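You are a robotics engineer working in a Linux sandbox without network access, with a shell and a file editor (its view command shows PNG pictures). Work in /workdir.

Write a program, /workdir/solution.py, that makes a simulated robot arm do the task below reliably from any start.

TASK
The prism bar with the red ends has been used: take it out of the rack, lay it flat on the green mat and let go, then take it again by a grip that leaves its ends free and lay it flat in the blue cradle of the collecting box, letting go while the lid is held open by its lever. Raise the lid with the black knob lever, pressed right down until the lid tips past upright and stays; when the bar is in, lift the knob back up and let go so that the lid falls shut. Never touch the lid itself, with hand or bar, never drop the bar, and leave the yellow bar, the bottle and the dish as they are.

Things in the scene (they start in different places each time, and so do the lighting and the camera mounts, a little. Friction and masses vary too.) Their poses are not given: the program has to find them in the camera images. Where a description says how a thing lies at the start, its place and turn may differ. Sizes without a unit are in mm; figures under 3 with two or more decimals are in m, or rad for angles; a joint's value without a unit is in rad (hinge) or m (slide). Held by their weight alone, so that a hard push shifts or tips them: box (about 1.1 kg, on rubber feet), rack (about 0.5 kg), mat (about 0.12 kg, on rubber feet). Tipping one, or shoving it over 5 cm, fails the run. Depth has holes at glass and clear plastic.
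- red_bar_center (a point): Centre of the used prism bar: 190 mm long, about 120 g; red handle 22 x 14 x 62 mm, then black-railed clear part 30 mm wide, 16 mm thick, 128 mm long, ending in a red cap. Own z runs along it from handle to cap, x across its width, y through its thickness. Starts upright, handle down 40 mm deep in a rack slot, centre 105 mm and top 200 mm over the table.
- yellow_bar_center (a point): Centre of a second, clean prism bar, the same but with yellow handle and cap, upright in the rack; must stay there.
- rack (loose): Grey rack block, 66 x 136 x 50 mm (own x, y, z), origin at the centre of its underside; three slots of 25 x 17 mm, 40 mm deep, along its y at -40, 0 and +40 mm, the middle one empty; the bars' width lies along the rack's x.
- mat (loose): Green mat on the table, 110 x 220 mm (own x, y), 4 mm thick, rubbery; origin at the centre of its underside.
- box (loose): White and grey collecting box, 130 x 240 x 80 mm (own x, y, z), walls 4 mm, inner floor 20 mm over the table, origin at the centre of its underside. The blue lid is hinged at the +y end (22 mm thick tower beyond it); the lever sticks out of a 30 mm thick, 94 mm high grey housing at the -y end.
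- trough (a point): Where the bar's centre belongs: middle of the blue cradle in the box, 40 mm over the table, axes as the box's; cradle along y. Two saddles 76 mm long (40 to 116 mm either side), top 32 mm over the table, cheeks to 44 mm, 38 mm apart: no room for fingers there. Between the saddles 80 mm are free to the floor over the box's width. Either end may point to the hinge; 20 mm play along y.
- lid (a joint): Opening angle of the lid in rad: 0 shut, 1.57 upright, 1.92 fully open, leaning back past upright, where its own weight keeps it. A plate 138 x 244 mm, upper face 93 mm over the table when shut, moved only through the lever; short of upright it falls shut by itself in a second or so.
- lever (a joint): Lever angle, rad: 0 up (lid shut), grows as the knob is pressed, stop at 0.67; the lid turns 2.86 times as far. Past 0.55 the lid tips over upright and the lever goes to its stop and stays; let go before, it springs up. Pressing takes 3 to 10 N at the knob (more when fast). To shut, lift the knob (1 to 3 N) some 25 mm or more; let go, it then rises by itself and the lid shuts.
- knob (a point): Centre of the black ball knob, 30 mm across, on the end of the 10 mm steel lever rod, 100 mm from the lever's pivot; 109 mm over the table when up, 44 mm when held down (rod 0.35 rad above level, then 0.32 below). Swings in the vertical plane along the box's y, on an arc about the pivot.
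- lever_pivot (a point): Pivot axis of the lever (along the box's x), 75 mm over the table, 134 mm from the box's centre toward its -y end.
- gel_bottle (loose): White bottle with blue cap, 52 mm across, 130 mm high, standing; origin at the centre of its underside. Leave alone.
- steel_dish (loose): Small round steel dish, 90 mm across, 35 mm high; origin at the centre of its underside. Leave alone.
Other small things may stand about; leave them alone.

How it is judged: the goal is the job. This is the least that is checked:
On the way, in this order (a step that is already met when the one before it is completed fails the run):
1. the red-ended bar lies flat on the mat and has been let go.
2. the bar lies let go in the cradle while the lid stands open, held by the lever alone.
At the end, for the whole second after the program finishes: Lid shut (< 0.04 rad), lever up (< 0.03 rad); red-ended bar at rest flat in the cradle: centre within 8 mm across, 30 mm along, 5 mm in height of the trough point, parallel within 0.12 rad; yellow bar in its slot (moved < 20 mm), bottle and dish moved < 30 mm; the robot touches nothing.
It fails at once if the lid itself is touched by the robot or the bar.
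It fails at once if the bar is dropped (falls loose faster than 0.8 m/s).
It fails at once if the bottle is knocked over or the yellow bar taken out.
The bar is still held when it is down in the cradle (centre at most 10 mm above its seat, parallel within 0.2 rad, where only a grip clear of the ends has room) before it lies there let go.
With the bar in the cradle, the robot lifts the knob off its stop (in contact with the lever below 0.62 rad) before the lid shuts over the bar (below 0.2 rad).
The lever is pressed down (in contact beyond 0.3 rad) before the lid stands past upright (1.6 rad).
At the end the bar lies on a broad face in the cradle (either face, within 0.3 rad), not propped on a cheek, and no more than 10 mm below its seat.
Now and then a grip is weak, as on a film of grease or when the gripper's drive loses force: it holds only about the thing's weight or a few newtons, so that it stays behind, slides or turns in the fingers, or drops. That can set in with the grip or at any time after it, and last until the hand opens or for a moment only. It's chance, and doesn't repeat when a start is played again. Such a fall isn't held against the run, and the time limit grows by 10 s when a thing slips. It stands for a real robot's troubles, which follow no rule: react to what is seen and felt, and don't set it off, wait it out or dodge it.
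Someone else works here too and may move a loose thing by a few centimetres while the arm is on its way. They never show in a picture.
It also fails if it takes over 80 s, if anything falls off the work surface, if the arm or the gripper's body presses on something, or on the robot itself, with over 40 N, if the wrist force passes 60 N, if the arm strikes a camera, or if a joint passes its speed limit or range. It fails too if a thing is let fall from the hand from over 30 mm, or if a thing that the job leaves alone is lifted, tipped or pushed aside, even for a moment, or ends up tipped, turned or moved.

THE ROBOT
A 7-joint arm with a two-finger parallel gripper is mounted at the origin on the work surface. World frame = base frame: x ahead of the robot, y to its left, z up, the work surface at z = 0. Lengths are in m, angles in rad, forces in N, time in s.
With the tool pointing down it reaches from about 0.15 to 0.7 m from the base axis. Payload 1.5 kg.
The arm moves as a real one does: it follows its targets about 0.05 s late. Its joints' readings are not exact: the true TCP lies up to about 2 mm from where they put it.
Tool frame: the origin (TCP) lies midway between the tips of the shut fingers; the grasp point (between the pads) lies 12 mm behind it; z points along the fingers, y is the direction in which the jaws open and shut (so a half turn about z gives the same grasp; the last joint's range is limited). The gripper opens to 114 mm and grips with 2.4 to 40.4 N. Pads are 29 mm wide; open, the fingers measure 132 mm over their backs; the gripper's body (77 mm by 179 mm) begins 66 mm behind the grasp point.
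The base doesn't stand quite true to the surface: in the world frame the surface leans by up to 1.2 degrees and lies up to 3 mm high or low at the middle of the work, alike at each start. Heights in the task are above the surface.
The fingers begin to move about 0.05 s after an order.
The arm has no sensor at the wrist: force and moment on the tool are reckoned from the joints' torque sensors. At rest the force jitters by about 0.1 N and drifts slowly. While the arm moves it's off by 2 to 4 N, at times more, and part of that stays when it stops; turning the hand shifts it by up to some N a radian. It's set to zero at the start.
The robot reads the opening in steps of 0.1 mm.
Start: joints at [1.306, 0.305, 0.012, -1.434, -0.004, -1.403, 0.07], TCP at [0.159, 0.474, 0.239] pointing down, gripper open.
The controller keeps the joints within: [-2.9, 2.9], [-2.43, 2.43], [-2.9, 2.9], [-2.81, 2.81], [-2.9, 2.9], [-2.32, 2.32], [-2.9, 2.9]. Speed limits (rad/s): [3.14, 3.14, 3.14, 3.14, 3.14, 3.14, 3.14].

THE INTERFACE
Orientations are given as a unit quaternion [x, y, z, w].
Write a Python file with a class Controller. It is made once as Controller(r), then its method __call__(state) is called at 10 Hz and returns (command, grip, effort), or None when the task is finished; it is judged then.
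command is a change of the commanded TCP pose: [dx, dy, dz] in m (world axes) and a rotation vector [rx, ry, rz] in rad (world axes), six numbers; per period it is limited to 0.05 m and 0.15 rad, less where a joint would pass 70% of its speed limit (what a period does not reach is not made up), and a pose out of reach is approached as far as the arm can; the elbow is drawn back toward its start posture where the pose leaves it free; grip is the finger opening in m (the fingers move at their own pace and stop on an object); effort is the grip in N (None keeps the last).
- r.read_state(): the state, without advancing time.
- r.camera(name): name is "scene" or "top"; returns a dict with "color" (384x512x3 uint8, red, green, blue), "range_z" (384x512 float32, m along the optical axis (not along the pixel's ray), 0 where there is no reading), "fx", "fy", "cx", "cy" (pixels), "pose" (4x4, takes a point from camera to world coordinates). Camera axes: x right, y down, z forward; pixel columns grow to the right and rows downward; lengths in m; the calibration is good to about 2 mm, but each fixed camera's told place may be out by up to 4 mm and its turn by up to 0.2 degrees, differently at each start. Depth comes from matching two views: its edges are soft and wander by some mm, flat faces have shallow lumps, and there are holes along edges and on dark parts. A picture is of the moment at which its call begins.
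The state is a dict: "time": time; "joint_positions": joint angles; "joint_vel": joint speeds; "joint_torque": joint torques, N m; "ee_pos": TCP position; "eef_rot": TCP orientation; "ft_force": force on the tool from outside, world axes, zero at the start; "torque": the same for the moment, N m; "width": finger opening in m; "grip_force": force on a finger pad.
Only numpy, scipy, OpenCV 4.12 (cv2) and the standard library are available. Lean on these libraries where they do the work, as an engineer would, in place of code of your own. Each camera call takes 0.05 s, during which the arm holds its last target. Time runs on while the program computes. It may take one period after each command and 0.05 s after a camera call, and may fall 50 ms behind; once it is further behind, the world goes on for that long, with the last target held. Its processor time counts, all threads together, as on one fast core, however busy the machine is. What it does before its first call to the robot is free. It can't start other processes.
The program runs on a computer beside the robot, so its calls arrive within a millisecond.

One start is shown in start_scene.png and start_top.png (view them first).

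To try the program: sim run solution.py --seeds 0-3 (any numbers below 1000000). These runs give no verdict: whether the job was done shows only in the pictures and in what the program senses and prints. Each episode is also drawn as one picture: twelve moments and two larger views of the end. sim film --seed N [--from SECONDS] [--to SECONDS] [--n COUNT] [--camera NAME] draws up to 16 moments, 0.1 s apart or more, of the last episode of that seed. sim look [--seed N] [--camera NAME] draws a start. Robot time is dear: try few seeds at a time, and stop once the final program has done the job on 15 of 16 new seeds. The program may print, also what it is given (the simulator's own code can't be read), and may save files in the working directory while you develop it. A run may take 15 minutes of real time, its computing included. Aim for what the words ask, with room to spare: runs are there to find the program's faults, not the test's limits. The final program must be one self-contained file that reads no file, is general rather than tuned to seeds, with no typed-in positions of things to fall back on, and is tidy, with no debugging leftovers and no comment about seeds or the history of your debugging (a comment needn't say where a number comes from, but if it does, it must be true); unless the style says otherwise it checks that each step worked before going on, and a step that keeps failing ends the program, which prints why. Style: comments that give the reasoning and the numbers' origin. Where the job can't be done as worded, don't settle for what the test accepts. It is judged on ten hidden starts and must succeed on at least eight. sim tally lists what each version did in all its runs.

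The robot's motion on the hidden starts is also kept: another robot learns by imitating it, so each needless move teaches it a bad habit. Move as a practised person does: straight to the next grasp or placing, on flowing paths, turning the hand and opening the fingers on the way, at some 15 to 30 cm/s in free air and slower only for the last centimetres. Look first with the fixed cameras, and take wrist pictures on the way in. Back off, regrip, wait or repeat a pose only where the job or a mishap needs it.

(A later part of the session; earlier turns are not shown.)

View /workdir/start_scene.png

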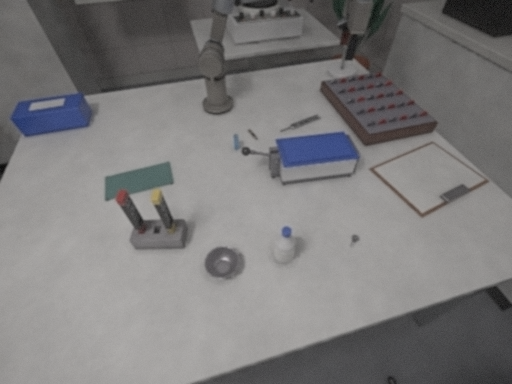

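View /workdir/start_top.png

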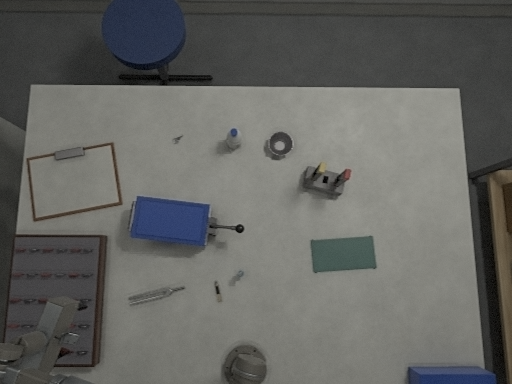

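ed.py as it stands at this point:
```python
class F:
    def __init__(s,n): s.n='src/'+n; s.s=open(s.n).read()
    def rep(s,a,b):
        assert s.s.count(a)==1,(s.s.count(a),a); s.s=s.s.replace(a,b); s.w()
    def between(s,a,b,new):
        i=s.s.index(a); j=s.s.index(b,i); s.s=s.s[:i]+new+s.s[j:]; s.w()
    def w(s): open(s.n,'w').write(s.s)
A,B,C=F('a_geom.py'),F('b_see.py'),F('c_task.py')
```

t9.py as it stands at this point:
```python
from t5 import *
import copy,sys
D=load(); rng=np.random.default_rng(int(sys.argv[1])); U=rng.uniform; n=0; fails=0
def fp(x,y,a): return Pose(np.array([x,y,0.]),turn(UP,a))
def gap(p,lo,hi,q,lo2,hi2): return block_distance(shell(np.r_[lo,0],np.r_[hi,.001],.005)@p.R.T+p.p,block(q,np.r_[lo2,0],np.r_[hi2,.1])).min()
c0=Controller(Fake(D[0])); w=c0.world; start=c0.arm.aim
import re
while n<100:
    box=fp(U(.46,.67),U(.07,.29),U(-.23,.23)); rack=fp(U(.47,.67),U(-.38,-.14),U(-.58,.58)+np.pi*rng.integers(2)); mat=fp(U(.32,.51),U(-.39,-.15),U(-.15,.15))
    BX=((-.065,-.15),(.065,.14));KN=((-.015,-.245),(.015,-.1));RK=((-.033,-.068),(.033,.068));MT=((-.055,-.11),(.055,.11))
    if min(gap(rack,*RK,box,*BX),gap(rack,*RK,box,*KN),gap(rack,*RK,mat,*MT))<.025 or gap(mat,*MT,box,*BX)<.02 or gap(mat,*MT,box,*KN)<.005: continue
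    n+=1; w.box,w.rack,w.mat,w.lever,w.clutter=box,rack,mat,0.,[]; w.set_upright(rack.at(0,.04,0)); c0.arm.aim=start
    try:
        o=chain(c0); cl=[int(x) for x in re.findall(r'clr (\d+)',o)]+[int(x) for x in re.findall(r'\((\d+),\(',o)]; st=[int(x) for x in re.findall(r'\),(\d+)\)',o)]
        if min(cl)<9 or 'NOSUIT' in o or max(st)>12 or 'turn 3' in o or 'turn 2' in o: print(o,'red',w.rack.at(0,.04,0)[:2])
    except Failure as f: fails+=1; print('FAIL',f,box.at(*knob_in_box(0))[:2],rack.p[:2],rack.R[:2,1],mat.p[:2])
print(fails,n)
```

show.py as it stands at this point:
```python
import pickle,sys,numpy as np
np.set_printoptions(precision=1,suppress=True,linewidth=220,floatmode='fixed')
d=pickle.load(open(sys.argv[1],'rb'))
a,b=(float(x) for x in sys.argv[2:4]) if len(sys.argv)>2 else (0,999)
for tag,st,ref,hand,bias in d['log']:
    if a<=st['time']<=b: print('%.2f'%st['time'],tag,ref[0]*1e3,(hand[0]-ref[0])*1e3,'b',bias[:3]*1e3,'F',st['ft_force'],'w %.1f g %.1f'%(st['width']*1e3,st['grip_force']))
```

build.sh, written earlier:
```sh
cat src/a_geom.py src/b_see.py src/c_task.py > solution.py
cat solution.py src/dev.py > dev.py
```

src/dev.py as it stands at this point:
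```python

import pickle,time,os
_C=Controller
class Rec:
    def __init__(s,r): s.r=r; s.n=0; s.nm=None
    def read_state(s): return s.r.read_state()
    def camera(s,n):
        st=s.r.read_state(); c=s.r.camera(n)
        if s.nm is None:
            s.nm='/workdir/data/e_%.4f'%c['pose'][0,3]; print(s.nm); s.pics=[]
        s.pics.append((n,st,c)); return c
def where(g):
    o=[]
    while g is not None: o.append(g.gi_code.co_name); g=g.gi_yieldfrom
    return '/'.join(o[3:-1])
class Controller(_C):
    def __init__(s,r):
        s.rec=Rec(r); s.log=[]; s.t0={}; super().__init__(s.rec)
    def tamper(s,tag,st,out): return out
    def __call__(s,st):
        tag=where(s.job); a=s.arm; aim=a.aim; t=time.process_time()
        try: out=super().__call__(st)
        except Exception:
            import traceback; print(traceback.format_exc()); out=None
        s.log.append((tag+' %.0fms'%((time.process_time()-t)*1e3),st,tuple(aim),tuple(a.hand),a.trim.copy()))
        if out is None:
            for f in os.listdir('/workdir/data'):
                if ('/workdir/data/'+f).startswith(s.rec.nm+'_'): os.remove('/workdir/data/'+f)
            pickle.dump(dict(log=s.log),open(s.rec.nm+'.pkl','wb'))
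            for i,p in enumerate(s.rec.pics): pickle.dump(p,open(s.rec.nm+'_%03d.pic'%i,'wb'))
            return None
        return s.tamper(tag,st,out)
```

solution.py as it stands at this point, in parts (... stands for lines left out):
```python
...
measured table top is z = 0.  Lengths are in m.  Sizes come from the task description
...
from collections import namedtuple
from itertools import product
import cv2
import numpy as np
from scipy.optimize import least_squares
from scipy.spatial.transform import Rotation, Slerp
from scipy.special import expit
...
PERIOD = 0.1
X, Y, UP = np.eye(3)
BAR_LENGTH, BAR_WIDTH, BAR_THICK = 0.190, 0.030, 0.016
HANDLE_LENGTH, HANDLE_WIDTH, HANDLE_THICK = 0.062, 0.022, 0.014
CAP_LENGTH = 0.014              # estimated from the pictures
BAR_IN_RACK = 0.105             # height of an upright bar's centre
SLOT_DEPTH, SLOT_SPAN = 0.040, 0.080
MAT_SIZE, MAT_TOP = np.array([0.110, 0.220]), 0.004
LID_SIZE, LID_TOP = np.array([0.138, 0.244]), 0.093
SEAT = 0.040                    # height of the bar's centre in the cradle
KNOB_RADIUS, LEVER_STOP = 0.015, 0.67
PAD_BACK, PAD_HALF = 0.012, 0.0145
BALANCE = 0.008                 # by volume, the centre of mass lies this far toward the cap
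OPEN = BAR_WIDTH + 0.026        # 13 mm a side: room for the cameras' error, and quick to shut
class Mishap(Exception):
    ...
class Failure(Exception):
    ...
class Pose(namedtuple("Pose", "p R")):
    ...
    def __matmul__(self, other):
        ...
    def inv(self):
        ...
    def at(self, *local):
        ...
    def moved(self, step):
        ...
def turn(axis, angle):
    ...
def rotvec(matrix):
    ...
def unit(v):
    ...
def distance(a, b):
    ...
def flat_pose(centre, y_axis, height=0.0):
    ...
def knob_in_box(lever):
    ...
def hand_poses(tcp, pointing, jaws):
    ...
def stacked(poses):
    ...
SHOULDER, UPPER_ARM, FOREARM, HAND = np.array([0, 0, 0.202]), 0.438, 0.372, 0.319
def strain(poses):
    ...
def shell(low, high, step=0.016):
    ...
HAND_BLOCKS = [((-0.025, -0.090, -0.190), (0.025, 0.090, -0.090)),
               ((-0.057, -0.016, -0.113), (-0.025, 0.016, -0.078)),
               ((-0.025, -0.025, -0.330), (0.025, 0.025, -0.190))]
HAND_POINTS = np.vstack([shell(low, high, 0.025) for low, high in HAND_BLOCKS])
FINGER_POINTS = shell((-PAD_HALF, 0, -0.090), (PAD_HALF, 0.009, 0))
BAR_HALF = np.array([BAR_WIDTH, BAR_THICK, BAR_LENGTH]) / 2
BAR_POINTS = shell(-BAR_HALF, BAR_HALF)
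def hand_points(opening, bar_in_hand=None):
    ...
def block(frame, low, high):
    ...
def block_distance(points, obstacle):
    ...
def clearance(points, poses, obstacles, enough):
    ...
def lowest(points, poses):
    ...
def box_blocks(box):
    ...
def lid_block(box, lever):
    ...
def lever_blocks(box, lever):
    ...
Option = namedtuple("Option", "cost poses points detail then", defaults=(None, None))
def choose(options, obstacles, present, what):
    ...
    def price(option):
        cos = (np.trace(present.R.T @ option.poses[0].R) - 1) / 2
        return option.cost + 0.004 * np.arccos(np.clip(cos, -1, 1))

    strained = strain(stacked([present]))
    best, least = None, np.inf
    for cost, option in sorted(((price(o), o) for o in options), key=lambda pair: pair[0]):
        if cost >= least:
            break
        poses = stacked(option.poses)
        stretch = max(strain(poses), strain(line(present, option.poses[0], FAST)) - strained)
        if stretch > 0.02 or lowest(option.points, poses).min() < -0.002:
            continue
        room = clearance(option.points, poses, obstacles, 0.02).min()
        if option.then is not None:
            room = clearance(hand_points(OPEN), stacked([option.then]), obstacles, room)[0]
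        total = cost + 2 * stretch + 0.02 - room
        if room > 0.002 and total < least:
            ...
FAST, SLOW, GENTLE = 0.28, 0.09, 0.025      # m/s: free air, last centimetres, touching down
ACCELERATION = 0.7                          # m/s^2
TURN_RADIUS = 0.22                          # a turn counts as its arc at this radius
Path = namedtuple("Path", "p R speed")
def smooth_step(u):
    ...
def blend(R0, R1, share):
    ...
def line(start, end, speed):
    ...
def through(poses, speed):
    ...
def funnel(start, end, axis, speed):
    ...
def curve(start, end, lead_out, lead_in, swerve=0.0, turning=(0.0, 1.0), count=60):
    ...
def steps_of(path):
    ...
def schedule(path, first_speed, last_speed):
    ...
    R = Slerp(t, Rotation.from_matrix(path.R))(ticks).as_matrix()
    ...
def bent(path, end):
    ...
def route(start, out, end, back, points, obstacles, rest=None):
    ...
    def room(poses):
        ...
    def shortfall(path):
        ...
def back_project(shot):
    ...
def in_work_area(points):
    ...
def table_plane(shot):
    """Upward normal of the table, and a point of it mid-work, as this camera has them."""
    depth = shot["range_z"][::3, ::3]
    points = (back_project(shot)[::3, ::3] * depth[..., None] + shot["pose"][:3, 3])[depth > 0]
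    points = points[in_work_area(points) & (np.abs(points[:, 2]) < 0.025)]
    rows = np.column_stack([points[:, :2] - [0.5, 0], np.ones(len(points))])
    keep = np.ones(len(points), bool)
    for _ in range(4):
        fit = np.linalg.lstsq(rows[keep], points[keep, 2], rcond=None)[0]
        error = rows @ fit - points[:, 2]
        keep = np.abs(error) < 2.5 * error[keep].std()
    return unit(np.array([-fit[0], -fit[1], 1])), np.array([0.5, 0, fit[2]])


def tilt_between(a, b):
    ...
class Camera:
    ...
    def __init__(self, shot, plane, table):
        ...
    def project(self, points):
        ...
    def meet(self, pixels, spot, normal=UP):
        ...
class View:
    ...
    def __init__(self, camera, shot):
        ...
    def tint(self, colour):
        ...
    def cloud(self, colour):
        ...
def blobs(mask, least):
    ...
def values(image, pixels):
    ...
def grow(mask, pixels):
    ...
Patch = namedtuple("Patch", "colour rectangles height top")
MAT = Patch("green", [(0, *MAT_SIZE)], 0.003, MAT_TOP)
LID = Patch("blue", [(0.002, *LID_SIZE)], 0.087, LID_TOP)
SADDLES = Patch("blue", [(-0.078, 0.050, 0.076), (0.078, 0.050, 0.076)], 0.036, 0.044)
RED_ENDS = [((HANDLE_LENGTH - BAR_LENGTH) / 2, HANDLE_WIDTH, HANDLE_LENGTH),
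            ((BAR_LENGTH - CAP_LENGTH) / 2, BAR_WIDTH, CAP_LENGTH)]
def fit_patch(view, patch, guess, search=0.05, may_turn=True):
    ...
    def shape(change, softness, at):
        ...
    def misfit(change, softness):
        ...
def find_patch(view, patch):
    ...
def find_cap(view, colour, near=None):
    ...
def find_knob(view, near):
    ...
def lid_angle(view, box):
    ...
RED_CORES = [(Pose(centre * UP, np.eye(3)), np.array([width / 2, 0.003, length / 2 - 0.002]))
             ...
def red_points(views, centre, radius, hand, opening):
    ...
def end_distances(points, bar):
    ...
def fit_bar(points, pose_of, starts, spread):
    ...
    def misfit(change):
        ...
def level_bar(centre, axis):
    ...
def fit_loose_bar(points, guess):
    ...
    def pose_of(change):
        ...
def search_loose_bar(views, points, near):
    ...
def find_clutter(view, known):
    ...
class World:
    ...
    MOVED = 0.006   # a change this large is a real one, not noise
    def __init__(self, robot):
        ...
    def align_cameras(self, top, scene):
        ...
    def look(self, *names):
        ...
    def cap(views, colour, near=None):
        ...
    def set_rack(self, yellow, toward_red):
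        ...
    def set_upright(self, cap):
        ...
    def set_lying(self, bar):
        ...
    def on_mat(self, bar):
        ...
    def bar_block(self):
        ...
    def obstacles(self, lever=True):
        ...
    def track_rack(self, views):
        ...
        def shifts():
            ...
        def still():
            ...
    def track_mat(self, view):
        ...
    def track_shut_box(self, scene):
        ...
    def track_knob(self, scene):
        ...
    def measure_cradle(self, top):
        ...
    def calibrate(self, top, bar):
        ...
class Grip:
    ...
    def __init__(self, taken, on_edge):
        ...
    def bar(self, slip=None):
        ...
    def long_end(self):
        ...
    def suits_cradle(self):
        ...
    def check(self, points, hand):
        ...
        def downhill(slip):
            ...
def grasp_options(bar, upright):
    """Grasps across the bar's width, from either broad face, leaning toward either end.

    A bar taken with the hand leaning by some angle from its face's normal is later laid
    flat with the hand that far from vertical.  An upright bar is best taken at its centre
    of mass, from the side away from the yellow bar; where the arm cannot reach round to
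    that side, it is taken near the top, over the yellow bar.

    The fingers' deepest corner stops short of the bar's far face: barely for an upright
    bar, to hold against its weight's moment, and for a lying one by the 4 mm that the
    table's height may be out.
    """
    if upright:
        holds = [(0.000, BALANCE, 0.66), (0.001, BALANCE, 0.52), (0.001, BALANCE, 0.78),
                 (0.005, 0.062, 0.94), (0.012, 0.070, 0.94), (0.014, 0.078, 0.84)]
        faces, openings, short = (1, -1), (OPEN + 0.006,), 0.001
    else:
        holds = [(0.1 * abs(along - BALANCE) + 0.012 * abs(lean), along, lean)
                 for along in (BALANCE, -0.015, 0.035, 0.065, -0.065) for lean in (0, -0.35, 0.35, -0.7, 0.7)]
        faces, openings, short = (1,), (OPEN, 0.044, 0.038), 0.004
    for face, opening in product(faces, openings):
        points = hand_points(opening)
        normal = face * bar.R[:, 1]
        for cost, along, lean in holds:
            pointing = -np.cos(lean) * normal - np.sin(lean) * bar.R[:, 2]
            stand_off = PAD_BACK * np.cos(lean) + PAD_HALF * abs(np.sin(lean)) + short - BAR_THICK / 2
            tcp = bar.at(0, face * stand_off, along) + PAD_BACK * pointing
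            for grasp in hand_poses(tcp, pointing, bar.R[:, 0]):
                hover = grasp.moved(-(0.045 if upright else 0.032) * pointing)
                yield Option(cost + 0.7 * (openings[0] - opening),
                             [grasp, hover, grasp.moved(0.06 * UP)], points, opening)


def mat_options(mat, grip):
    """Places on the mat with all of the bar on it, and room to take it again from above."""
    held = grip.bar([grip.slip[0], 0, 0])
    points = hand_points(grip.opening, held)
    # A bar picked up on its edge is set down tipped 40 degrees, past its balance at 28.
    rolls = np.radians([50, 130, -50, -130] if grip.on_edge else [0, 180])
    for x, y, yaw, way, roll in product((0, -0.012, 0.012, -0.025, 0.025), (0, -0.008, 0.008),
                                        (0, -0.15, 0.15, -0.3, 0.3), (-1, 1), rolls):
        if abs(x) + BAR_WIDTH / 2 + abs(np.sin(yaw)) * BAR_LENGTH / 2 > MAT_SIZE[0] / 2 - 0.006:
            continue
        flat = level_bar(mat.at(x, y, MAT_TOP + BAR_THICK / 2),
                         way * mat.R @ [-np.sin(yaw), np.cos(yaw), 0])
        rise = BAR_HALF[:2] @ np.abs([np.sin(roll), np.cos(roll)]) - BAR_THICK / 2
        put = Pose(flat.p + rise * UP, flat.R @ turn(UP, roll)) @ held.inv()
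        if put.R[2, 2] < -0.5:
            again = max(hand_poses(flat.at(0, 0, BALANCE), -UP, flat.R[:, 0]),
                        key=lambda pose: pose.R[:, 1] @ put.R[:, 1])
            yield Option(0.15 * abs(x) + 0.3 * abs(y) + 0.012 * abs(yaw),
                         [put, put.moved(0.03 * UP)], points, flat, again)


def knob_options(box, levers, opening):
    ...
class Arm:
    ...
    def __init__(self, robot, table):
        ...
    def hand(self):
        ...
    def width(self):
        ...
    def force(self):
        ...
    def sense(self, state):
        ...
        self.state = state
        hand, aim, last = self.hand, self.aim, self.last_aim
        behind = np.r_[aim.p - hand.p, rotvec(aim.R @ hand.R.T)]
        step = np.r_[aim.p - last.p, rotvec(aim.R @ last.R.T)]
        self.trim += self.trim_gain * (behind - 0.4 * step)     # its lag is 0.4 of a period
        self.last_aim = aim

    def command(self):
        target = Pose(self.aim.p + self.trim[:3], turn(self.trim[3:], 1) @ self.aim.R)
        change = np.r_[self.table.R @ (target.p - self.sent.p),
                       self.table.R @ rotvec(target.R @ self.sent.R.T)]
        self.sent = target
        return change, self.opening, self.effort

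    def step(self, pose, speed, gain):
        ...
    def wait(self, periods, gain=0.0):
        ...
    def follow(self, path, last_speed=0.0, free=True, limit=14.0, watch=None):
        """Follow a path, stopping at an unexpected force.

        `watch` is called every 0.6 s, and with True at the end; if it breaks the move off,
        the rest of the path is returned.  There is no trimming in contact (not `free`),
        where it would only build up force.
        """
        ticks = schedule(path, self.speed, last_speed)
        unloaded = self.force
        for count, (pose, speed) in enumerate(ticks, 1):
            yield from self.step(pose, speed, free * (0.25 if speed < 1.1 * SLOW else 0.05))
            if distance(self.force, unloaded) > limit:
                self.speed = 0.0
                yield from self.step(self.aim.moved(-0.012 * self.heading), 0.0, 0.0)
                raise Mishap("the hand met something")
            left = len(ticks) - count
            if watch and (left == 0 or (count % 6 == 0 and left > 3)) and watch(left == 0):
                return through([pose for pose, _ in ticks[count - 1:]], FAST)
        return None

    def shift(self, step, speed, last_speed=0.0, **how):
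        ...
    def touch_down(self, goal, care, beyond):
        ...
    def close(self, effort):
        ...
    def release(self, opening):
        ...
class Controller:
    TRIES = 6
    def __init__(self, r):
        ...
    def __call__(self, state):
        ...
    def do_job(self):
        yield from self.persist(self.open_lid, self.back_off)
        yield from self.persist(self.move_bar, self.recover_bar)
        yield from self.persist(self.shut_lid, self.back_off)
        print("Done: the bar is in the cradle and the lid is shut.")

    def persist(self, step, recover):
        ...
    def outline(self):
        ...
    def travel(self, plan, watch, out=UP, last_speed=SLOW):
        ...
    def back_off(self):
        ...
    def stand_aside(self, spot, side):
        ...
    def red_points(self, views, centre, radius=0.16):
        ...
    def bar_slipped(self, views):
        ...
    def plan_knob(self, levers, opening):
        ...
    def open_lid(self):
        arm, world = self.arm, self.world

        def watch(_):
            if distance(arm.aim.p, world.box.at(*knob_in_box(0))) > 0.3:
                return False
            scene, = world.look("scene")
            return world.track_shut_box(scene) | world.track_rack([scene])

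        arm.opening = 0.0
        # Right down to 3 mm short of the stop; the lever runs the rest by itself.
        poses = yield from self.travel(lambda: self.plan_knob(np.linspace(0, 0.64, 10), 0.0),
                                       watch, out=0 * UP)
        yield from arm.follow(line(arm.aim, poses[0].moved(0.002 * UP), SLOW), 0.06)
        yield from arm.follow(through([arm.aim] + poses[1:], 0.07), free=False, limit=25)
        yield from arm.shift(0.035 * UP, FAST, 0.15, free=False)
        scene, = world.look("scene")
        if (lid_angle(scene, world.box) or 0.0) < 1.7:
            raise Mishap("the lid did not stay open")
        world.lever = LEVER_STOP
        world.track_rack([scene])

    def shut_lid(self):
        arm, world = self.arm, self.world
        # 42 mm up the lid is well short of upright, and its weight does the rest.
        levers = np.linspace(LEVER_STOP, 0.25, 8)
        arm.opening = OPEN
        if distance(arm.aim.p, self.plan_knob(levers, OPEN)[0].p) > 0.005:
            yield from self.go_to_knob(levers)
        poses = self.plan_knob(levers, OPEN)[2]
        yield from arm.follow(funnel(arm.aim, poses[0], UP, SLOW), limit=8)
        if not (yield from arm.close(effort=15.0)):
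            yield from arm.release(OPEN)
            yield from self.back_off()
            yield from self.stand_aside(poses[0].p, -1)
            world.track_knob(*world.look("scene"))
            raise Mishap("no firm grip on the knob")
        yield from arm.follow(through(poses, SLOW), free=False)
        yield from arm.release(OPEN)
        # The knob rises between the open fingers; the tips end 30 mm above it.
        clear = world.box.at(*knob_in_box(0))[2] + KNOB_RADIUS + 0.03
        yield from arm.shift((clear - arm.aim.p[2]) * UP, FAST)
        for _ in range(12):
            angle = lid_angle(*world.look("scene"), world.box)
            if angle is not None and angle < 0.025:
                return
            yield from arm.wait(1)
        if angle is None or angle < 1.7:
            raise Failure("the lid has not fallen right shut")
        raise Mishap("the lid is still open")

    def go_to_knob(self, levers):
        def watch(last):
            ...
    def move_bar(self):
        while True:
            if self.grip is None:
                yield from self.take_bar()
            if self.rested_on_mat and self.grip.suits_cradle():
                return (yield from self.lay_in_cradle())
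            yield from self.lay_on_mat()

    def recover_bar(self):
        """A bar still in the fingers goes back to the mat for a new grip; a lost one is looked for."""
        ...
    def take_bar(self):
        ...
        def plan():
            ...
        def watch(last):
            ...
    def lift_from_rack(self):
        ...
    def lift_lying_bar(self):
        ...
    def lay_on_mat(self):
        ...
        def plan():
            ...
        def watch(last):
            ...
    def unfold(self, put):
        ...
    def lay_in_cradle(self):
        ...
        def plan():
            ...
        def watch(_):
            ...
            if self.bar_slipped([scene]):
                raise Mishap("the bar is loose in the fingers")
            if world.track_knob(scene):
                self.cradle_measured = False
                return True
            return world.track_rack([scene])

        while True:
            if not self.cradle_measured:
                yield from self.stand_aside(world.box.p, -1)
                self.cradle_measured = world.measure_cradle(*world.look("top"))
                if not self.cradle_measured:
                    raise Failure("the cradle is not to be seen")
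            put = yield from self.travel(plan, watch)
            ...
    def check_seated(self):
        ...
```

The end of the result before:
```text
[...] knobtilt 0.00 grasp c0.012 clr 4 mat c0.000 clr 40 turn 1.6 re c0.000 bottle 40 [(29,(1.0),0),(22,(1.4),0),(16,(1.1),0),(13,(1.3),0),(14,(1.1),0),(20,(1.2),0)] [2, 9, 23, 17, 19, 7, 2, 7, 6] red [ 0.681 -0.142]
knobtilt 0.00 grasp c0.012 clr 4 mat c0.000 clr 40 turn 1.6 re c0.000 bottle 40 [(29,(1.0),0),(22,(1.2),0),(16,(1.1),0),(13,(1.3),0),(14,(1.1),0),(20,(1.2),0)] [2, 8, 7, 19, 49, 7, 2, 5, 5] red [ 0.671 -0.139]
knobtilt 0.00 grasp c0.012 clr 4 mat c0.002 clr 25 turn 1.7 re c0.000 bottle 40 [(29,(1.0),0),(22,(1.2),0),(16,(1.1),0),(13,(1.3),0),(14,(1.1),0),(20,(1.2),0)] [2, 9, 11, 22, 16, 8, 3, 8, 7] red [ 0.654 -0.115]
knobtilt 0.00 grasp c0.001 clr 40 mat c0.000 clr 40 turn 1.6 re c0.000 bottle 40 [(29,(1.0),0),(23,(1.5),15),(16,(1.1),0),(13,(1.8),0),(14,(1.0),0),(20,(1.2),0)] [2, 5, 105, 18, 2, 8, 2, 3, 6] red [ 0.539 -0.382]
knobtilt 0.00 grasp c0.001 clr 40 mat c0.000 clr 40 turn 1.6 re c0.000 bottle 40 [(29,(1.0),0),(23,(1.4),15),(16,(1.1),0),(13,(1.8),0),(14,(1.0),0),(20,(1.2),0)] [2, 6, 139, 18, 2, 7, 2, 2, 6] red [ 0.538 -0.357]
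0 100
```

```bash
cd /workdir; python3 - <<'E'
from ed import *
A.rep("        total = cost + 2 * stretch + 0.02 - room\n","        # Below 12 mm the cameras' and the arm's errors together could close the gap.\n        total = cost + 2 * stretch + 0.02 - room + 4 * max(0.0, 0.012 - room)\n")
C.rep("(0.005, 0.062, 0.94), (0.012, 0.070, 0.94), (0.014, 0.078, 0.84)]","(0.005, 0.062, 0.94), (0.012, 0.070, 0.94), (0.013, 0.072, 1.05),\n                 (0.015, 0.080, 0.94)]")
C.rep("if put.R[2, 2] < -0.5:","if put.R[2, 2] < -0.45:")
C.between("        holds = [(0.1 * abs(along","        faces, openings, short = (1,)",'''        # Only the first two leave the ends free; after the others the bar goes to the mat again.
        holds = [(0.0, BALANCE, 0.0), (0.004, -0.015, 0.0)]
        holds += [(0.04 + 0.1 * abs(along - BALANCE) + 0.012 * abs(lean), along, lean)
                  for along in (BALANCE, 0.035, 0.065, -0.065) for lean in (0, -0.35, 0.35, -0.7, 0.7)]
''')
C.rep('''        while True:
            if self.grip is None:''','''        for _ in range(4):
            if self.grip is None:''')
C.rep('''            yield from self.lay_on_mat()

''','''            yield from self.lay_on_mat()
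        raise Failure("the bar cannot be taken by a grip that fits the cradle")

''')
E
sh build.sh; for i in 1 2 3 4; do OMP_NUM_THREADS=1 python3 t9.py $i > o$i.txt & done; wait; cat o?.txt | cut -c1-200;  sim run dev.py --seeds 21-28 | grep -v drawn
```

```text
knobtilt 0.00 grasp c0.005 clr 15 mat c0.000 clr 40 turn 2.8 re c0.000 bottle 40 [(29,(1.0),0),(17,(1.3),16),(16,(1.1),15),(13,(1.4),0),(14,(1.1),0),(20,(1.2),0)] [2, 10, 45, 29, 6, 8, 2, 7, 8] red [ 
knobtilt 0.00 grasp c0.001 clr 40 mat c0.002 clr 40 turn 1.6 re c0.000 bottle 40 [(29,(1.0),0),(23,(1.1),13),(16,(1.1),4),(11,(1.8),0),(14,(1.0),0),(20,(1.2),0)] [2, 11, 2, 19, 10, 8, 2, 2, 8] red [ 0
knobtilt 0.00 grasp c0.005 clr 15 mat c0.000 clr 40 turn 1.6 re c0.000 bottle 40 [(29,(1.0),0),(15,(1.2),18),(16,(1.1),16),(13,(1.4),0),(14,(1.1),0),(20,(1.2),0)] [2, 10, 29, 20, 7, 8, 3, 9, 7] red [ 
0 100
knobtilt 0.00 grasp c0.001 clr 40 mat c0.002 clr 30 turn 1.6 re c0.000 bottle 40 [(29,(1.0),0),(23,(1.7),13),(16,(1.2),0),(13,(1.8),0),(14,(1.1),0),(20,(1.2),0)] [2, 5, 69, 20, 14, 7, 2, 56, 6] red [ 
knobtilt 0.00 grasp c0.005 clr 15 mat c0.004 clr 40 turn 1.6 re c0.000 bottle 40 [(29,(1.0),0),(18,(1.5),15),(16,(1.1),8),(13,(1.4),0),(14,(1.0),0),(20,(1.2),0)] [2, 11, 105, 19, 6, 7, 2, 2, 6] red [ 
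0 100
knobtilt 0.00 grasp c0.005 clr 15 mat c0.002 clr 40 turn 1.6 re c0.000 bottle 40 [(29,(1.0),0),(17,(1.3),19),(16,(1.1),17),(13,(1.4),1),(14,(1.0),0),(20,(1.2),0)] [2, 11, 32, 24, 3, 9, 3, 3, 8] red [ 
knobtilt 0.00 grasp c0.001 clr 40 mat c0.000 clr 40 turn 1.6 re c0.000 bottle 40 [(29,(1.0),0),(23,(1.1),19),(16,(1.4),14),(11,(1.8),0),(14,(1.1),0),(20,(1.2),0)] [2, 11, 2, 18, 20, 7, 3, 7, 6] red [ 
0 100
knobtilt 0.00 grasp c0.001 clr 40 mat c0.000 clr 40 turn 1.6 re c0.000 bottle 40 [(29,(1.0),0),(23,(1.7),17),(16,(1.1),0),(13,(1.8),0),(14,(1.0),0),(20,(1.2),0)] [2, 5, 132, 17, 2, 7, 2, 9, 6] red [ 0
knobtilt 0.00 grasp c0.005 clr 15 mat c0.000 clr 24 turn 3.1 re c0.000 bottle 40 [(29,(1.0),0),(18,(1.4),0),(16,(1.1),0),(13,(1.4),0),(14,(1.1),0),(20,(1.2),0)] [3, 7, 25, 28, 12, 7, 3, 7, 7] red [ 0.
knobtilt 0.00 grasp c0.001 clr 40 mat c0.000 clr 40 turn 1.6 re c0.000 bottle 40 [(29,(1.0),0),(23,(1.7),14),(16,(1.1),0),(13,(1.8),0),(14,(1.0),0),(20,(1.2),0)] [2, 6, 160, 19, 3, 7, 2, 11, 7] red [ 
knobtilt 0.00 grasp c0.001 clr 40 mat c0.000 clr 40 turn 1.6 re c0.000 bottle 40 [(29,(1.0),0),(23,(1.5),15),(16,(1.1),0),(13,(1.8),0),(14,(1.0),0),(20,(1.2),0)] [2, 5, 110, 18, 3, 8, 2, 3, 8] red [ 0
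knobtilt 0.00 grasp c0.001 clr 40 mat c0.000 clr 40 turn 1.6 re c0.000 bottle 40 [(29,(1.0),0),(23,(1.4),15),(16,(1.1),0),(13,(1.8),0),(14,(1.0),0),(20,(1.2),0)] [2, 5, 161, 22, 3, 8, 2, 2, 7] red [ 0
0 100
seed 21: ran (23.32 s, 0.07 s of it while the program computed)
  peaks (forces smoothed over 0.04 s; joint_speed as a share of its limit): {'wrist_N': 7.99, 'joint_speed': 0.7}
  printed:
    /workdir/data/e_0.3515
    Done: the bar is in the cradle and the lid is shut.
seed 22: ran (23.4 s, 0.05 s of it while the program computed)
  peaks (forces smoothed over 0.04 s; joint_speed as a share of its limit): {'wrist_N': 8.22, 'joint_speed': 0.49}
  printed:
    /workdir/data/e_0.3220
    Done: the bar is in the cradle and the lid is shut.
seed 23: ran (23.11 s, 0.06 s of it while the program computed)
  peaks (forces smoothed over 0.04 s; joint_speed as a share of its limit): {'wrist_N': 8.61, 'joint_speed': 0.6}; upsets: ['mat was moved 27 mm at 2.5 s']
  printed:
    /workdir/data/e_0.3325
    Done: the bar is in the cradle and the lid is shut.
seed 24: ran (23.01 s, 0.06 s of it while the program computed)
  peaks (forces smoothed over 0.04 s; joint_speed as a share of its limit): {'wrist_N': 8.43, 'joint_speed': 0.62}; upsets: ['mat was moved 35 mm at 3.1 s']
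  printed:
    /workdir/data/e_0.3203
    Done: the bar is in the cradle and the lid is shut.
seed 25: ran (20.45 s, 0.05 s of it while the program computed)
  peaks (forces smoothed over 0.04 s; joint_speed as a share of its limit): {'wrist_N': 15.48, 'joint_speed': 0.49}
  printed:
    /workdir/data/e_0.3214
    4.9 s, open_lid: the hand met something
    7.8 s, open_lid: the hand met something
    10.6 s, open_lid: the hand met something
    13.4 s, open_lid: the hand met something
    16.3 s, open_lid: the hand met something
    19.1 s, open_lid: the hand met something
    Giving up: open_lid went wrong 6 times
seed 26: ran (23.5 s, 0.1 s of it while the program computed)
  peaks (forces smoothed over 0.04 s; joint_speed as a share of its limit): {'wrist_N': 11.46, 'joint_speed': 0.52}
  printed:
    /workdir/data/e_0.3502
    Done: the bar is in the cradle and the lid is shut.
seed 27: ran (23.5 s, 0.1 s of it while the program computed)
  peaks (forces smoothed over 0.04 s; joint_speed as a share of its limit): {'wrist_N': 7.92, 'joint_speed': 0.49}; upsets: ['mat was moved 32 mm at 6.0 s']
  printed:
    /workdir/data/e_0.3220
    Done: the bar is in the cradle and the lid is shut.
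seed 28: ran (22.51 s, 0.06 s of it while the program computed)
  peaks (forces smoothed over 0.04 s; joint_speed as a share of its limit): {'wrist_N': 9.61, 'joint_speed': 0.62}
  printed:
    /workdir/data/e_0.3163
    Done: the bar is in the cradle and the lid is shut.
8 run
```

```bash
cd /workdir; python3 show.py data/e_0.3214.pkl 2.8 8 | cut -c1-160; sim film --seed 25 --from 3 --to 6 --n 12
```

```text
2.85 travel/follow 0ms [532.8 -86.2 175.1] [-7.3 10.9  4.4] b [ 0.4 -1.1 -2.6] F [-2.4 -0.1  1.6] w 0.4 g 0.0
2.95 travel/follow 1ms [ 544.6 -104.0  168.3] [-4.4  3.6  4.3] b [ 0.4 -0.9 -2.7] F [ 0.6 -2.6  1.1] w 0.4 g 0.0
3.05 travel/follow 0ms [ 552.0 -115.4  161.4] [-3.2  1.6  4.1] b [ 0.4 -0.8 -2.8] F [-1.1  0.8  1.3] w 0.4 g 0.0
3.15 travel/follow 26ms [ 554.7 -119.5  154.3] [-0.7 -2.2  4.0] b [ 0.3  0.2 -3.1] F [-1.3  0.9  1.5] w 0.4 g 0.0
3.30 follow 0ms [ 554.7 -119.5  144.7] [ 3.1 -2.3  7.0] b [-0.5  0.8 -3.9] F [-0.7 -0.2  3.0] w 0.4 g 0.0
3.40 follow 0ms [ 554.7 -119.5  135.2] [3.5 0.6 5.6] b [-1.3  0.6 -4.3] F [-0.9  0.3  2.0] w 0.4 g 0.0
3.50 follow 0ms [ 554.7 -119.5  126.3] [1.2 3.1 4.0] b [-1.6 -0.2 -4.4] F [-0.8  1.9 10.3] w 0.4 g 4.7
3.60 follow 1ms [ 554.6 -121.7  120.4] [1.4 2.6 4.4] b [-1.6 -0.2 -4.4] F [-1.2  1.2  8.6] w 0.4 g 3.4
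3.70 follow 0ms [ 554.4 -124.0  114.3] [1.4 2.5 4.5] b [-1.6 -0.2 -4.4] F [-2.7  2.2  9.3] w 0.4 g 3.4
3.80 follow 1ms [ 554.3 -126.4  108.0] [1.5 2.7 4.5] b [-1.6 -0.2 -4.4] F [-2.2  2.4  7.9] w 0.4 g 3.2
3.90 follow 0ms [ 554.2 -128.3  101.5] [1.5 2.9 4.4] b [-1.6 -0.2 -4.4] F [-0.9  2.7  7.2] w 0.4 g 3.0
4.00 follow 0ms [ 554.1 -129.9   94.9] [1.5 3.0 4.1] b [-1.6 -0.2 -4.4] F [-0.1  2.8  7.0] w 0.4 g 2.7
4.10 follow 0ms [ 554.0 -131.0   88.2] [1.6 3.1 3.9] b [-1.6 -0.2 -4.4] F [-0.3  1.3  6.6] w 0.4 g 2.4
4.20 follow 0ms [ 554.0 -131.7   81.5] [1.6 3.3 3.4] b [-1.6 -0.2 -4.4] F [-0.5  3.0  8.8] w 0.4 g 2.3
4.30 follow 0ms [ 554.0 -131.9   74.7] [1.5 3.2 2.4] b [-1.6 -0.2 -4.4] F [-1.6  3.9  6.1] w 0.4 g 1.9
4.40 follow 0ms [ 554.0 -131.7   68.1] [0.9 1.3 1.4] b [-1.6 -0.2 -4.4] F [0.8 4.2 4.4] w 0.4 g 1.3
4.50 follow 0ms [ 554.0 -131.3   64.8] [ 0.4 -1.6  0.1] b [-1.6 -0.2 -4.4] F [0.5 2.9 9.9] w 0.4 g 3.6
4.60 follow 0ms [ 554.0 -130.9   61.4] [ 0.5 -2.0  2.9] b [-1.6 -0.2 -4.4] F [-2.6  4.2 17.0] w 0.4 g 7.4
4.70 shift/follow 1ms [ 554.0 -130.9   65.7] [ 0.6 -2.3 -1.7] b [-1.6 -0.2 -4.4] F [-2.5  3.7 16.5] w 0.4 g 7.1
4.80 shift/follow 0ms [ 554.0 -130.9   78.0] [ -0.8  -2.9 -11.8] b [-1.6 -0.2 -4.4] F [1.3 0.0 0.8] w 0.4 g 0.0
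4.90 shift/follow 0ms [ 554.0 -130.9   66.0] [-2.4 -5.2  1.1] b [-1.6 -0.2 -4.4] F [-0.5 -0.2  1.0] w 0.4 g 0.0
5.00 shift/follow 0ms [ 554.0 -130.9   70.2] [-0.1 -6.1 -5.0] b [-1.6  1.4 -3.6] F [-0.8  0.1  4.5] w 0.4 g 1.5
5.10 shift/follow 0ms [ 554.0 -130.9   82.1] [ -6.7  -3.2 -12.1] b [-1.3  1.5 -3.2] F [-3.0 -0.8  0.3] w 0.4 g 0.0
5.20 shift/follow 0ms [ 554.0 -130.9   99.8] [ -3.2  -1.7 -14.0] b [-1.1  1.6 -2.9] F [-1.8 -0.3  0.6] w 0.4 g 0.0
5.30 shift/follow 0ms [ 554.0 -130.9  111.7] [-0.6  1.2 -9.1] b [-1.0  1.3 -1.8] F [-0.7  1.7  2.0] w 0.4 g 0.0
5.40 shift/follow 12ms [ 554.0 -130.9  116.0] [-0.8  0.4 -3.5] b [-0.8  1.2 -1.3] F [-1.4  0.4  1.3] w 0.4 g 0.0
5.50 travel/follow 0ms [ 554.1 -130.3  119.6] [-0.7 -0.4 -2.3] b [-0.6  1.2 -1.1] F [-1.1  0.4  0.3] w 0.4 g 0.0
5.60 travel/follow 0ms [ 554.2 -128.2  130.4] [-0.6 -1.3 -5.8] b [-0.6  1.3 -1.1] F [-0.5 -0.3  1.5] w 0.4 g 0.0
5.70 travel/follow 1ms [ 554.4 -124.7  146.6] [-0.2 -2.4 -7.3] b [-0.6  1.3 -1.0] F [-2.3  0.1  2.4] w 0.4 g 0.0
5.80 travel/follow 1ms [ 554.6 -121.9  157.1] [ 0.6 -3.0 -3.0] b [-0.7  1.8 -1.3] F [-0.9  1.5  1.5] w 0.4 g 0.0
5.90 travel/follow 0ms [ 554.7 -120.1  160.0] [ 0.7 -2.1  1.0] b [-0.9  2.1 -1.9] F [-1.2  0.6  1.6] w 0.4 g 0.0
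6.00 travel/follow 31ms [ 554.7 -119.5  154.3] [ 0.4 -0.3  6.2] b [-1.0  2.1 -2.9] F [-2.9  1.8  1.2] w 0.4 g 0.0
6.15 follow 0ms [ 554.7 -119.5  144.7] [ 2.7 -0.4  9.6] b [-1.7  2.2 -4.3] F [-1.0  0.8  3.2] w 0.4 g 0.0
6.25 follow 0ms [ 554.7 -119.5  135.2] [1.4 1.0 6.3] b [-2.0  2.0 -4.9] F [-0.8  0.3  2.4] w 0.4 g 0.0
6.35 follow 0ms [ 554.7 -119.5  126.3] [-0.5  2.0  3.3] b [-1.9  1.5 -4.9] F [-0.4 -0.0  1.5] w 0.4 g 0.0
6.45 follow 0ms [ 554.6 -121.7  120.4] [-0.9  2.9  0.6] b [-1.9  1.5 -4.9] F [-1.5  0.3  1.7] w 0.4 g 0.0
6.55 follow 0ms [ 554.4 -124.0  114.3] [-0.3  1.4  0.9] b [-1.9  1.5 -4.9] F [-0.6  1.5  1.1] w 0.4 g 0.0
6.65 follow 0ms [ 554.3 -126.4  108.0] [-0.3  1.2  0.8] b [-1.9  1.5 -4.9] F [-0.7  1.3  1.6] w 0.4 g 0.0
6.75 follow 0ms [ 554.2 -128.3  101.5] [-0.5  0.7  0.7] b [-1.9  1.5 -4.9] F [-0.0  1.7  2.6] w 0.4 g 0.0
6.85 follow 1ms [ 554.1 -129.9   94.9] [-0.5  0.4  0.7] b [-1.9  1.5 -4.9] F [-0.3  0.6  2.1] w 0.4 g 0.0
6.95 follow 0ms [ 554.0 -131.0   88.2] [-0.6  0.2  0.7] b [-1.9  1.5 -4.9] F [-0.4  1.6  1.3] w 0.4 g 0.0
7.05 follow 0ms [ 554.0 -131.7   81.5] [-0.6  0.0  0.7] b [-1.9  1.5 -4.9] F [-0.1 -0.9  3.7] w 0.4 g 0.0
7.15 follow 0ms [ 554.0 -131.9   74.7] [-0.6 -0.1  0.7] b [-1.9  1.5 -4.9] F [-0.1  1.1  2.0] w 0.4 g 0.0
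7.25 follow 0ms [ 554.0 -131.7   68.1] [-0.6 -0.3  0.6] b [-1.9  1.5 -4.9] F [-0.4 -0.2  3.4] w 0.4 g 0.0
7.35 follow 1ms [ 554.0 -131.3   64.8] [-0.6 -0.4  0.4] b [-1.9  1.5 -4.9] F [-2.1  2.4  9.0] w 0.4 g 2.8
7.45 follow 0ms [ 554.0 -130.9   61.4] [-0.4 -0.9  3.2] b [-1.9  1.5 -4.9] F [-5.4  2.4 17.7] w 0.4 g 7.5
7.55 shift/follow 0ms [ 554.0 -130.9   65.7] [-0.2 -1.0 -1.2] b [-1.9  1.5 -4.9] F [-4.7  1.5 17.1] w 0.4 g 7.5
7.65 shift/follow 0ms [ 554.0 -130.9   78.0] [ -0.7  -0.5 -11.6] b [-1.9  1.5 -4.9] F [0.0 1.2 0.2] w 0.4 g 0.0
7.75 shift/follow 0ms [ 554.0 -130.9   66.0] [-1.6 -0.1  1.5] b [-1.9  1.5 -4.9] F [-0.8 -0.8  1.7] w 0.4 g 0.0
7.85 shift/follow 1ms [ 554.0 -130.9   70.2] [ 0.8 -0.5 -4.9] b [-2.1  1.6 -4.1] F [-0.3  1.0  3.7] w 0.4 g 0.5
7.95 shift/follow 0ms [ 554.0 -130.9   82.1] [ -5.4   1.3 -12.2] b [-1.9  1.5 -3.7] F [-1.4  0.3  1.5] w 0.4 g 0.0
picture: /workdir/pics/part_5_25.png
```

```bash
cd /workdir; python3 - <<'E'
from ed import *
C.rep("            if distance(self.force, unloaded) > limit:","            if distance(self.force, first) > limit and self.force @ self.force > first @ first:")
C.rep("        unloaded = self.force\n","        first = self.force\n")
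C.rep('''    def command(self):''','''    def raise_table(self, height):
        """The table has been felt to lie this much higher than was thought."""
        self.table = Pose(self.table.at(0, 0, height), self.table.R)
        self.aim, self.last_aim, self.sent = (
            pose.moved(-height * UP) for pose in (self.aim, self.last_aim, self.sent))

    def command(self):''')
C.between("        arm.opening = 0.0\n","    def shut_lid",'''        if world.lever == LEVER_STOP:
            return
        arm.opening = 0.0
        levers = np.r_[np.linspace(0, 0.58, 9), LEVER_STOP]
        poses = yield from self.travel(lambda: self.plan_knob(levers, 0.0), watch, out=0 * UP)
        yield from arm.follow(line(arm.aim, poses[0].moved(0.004 * UP), SLOW), 0.06, limit=20)
        yield from arm.follow(through([arm.aim] + poses[1:-1], 0.07), GENTLE, free=False, limit=25)
        # The lever's stop has a known height, and touch finds it better than the cameras do.
        above = yield from arm.touch_down(poses[-1], 0.009, 0.008)
        if abs(above) < 0.007:
            arm.raise_table(above)
        yield from self.leave_knob()
        if world.lever != LEVER_STOP:
            raise Mishap("the lid did not stay open")

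    def leave_knob(self):
        world = self.world
        yield from self.arm.shift(0.035 * UP, FAST, 0.15, free=False)
        scene, = world.look("scene")
        if (lid_angle(scene, world.box) or 0.0) > 1.7:
            world.lever = LEVER_STOP
        world.track_rack([scene])

''')
C.rep("self.persist(self.open_lid, self.back_off)","self.persist(self.open_lid, self.leave_knob)")
E
sh build.sh; sed -i 's/^class Controller(_C):/_rt=Arm.raise_table\ndef _r(s,h): print("table %+.1f"%(h*1e3)); _rt(s,h)\nArm.raise_table=_r\n_td=Arm.touch_down\ndef _t(s,*a):\n    h=yield from _td(s,*a); print("touch %+.1f"%(h*1e3)); return h\nArm.touch_down=_t\nclass Controller(_C):/' src/dev.py; sh build.sh;  sim run dev.py --seeds 25,29-35 | grep -v drawn
```

```text
seed 25: ran (22.76 s, 0.06 s of it while the program computed)
  peaks (forces smoothed over 0.04 s; joint_speed as a share of its limit): {'wrist_N': 9.53, 'joint_speed': 0.61}
  printed:
    /workdir/data/e_0.3214
    touch +6.4
    table +6.4
    touch -0.9
    touch +0.0
    Done: the bar is in the cradle and the lid is shut.
seed 29: ran (26.23 s, 0.08 s of it while the program computed)
  peaks (forces smoothed over 0.04 s; joint_speed as a share of its limit): {'wrist_N': 9.01, 'joint_speed': 0.73}
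  printed:
    /workdir/data/e_0.3486
    touch -1.5
    table -1.5
    touch +2.2
    touch +10.3
    17.8 s: the bar stopped 10 mm above its seat
    touch +10.9
    18.8 s: the bar stopped 11 mm above its seat
    touch -0.9
    Done: the bar is in the cradle and the lid is shut.
seed 30: ran (23.2 s, 0.1 s of it while the program computed)
  peaks (forces smoothed over 0.04 s; joint_speed as a share of its limit): {'wrist_N': 9.26, 'joint_speed': 0.51}
  printed:
    /workdir/data/e_0.3421
    touch +1.6
    table +1.6
    touch -0.1
    touch +0.3
    Done: the bar is in the cradle and the lid is shut.
seed 31: ran (23.17 s, 0.07 s of it while the program computed)
  peaks (forces smoothed over 0.04 s; joint_speed as a share of its limit): {'wrist_N': 8.67, 'joint_speed': 0.55}; upsets: ['mat was moved 18 mm at 3.1 s']
  printed:
    /workdir/data/e_0.3170
    touch -1.9
    table -1.9
    touch -0.5
    touch -0.4
    Done: the bar is in the cradle and the lid is shut.
seed 32: ran (23.14 s, 0.09 s of it while the program computed)
  peaks (forces smoothed over 0.04 s; joint_speed as a share of its limit): {'wrist_N': 9.27, 'joint_speed': 0.56}
  printed:
    /workdir/data/e_0.3401
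    touch -3.5
    table -3.5
    touch +4.3
    touch +5.1
    Done: the bar is in the cradle and the lid is shut.
seed 33: ran (23.66 s, 0.06 s of it while the program computed)
  peaks (forces smoothed over 0.04 s; joint_speed as a share of its limit): {'wrist_N': 9.13, 'joint_speed': 0.47}; upsets: ['mat was moved 18 mm at 4.3 s']
  printed:
    /workdir/data/e_0.3443
    touch -0.1
    table -0.1
    touch -0.5
    touch -0.0
    Done: the bar is in the cradle and the lid is shut.
seed 34: ran (23.07 s, 0.07 s of it while the program computed)
  peaks (forces smoothed over 0.04 s; joint_speed as a share of its limit): {'wrist_N': 10.98, 'joint_speed': 0.62}
  printed:
    /workdir/data/e_0.3225
    touch -3.0
    table -3.0
    touch -3.2
    touch +0.1
    Done: the bar is in the cradle and the lid is shut.
seed 35: ran (29.11 s, 0.06 s of it while the program computed)
  peaks (forces smoothed over 0.04 s; joint_speed as a share of its limit): {'wrist_N': 8.71, 'joint_speed': 0.74}; upsets: ['mat was moved 22 mm at 3.6 s']
  printed:
    /workdir/data/e_0.3408
    touch -3.4
    table -3.4
    touch +1.8
    Giving up: the cradle is not to be seen
8 run
```

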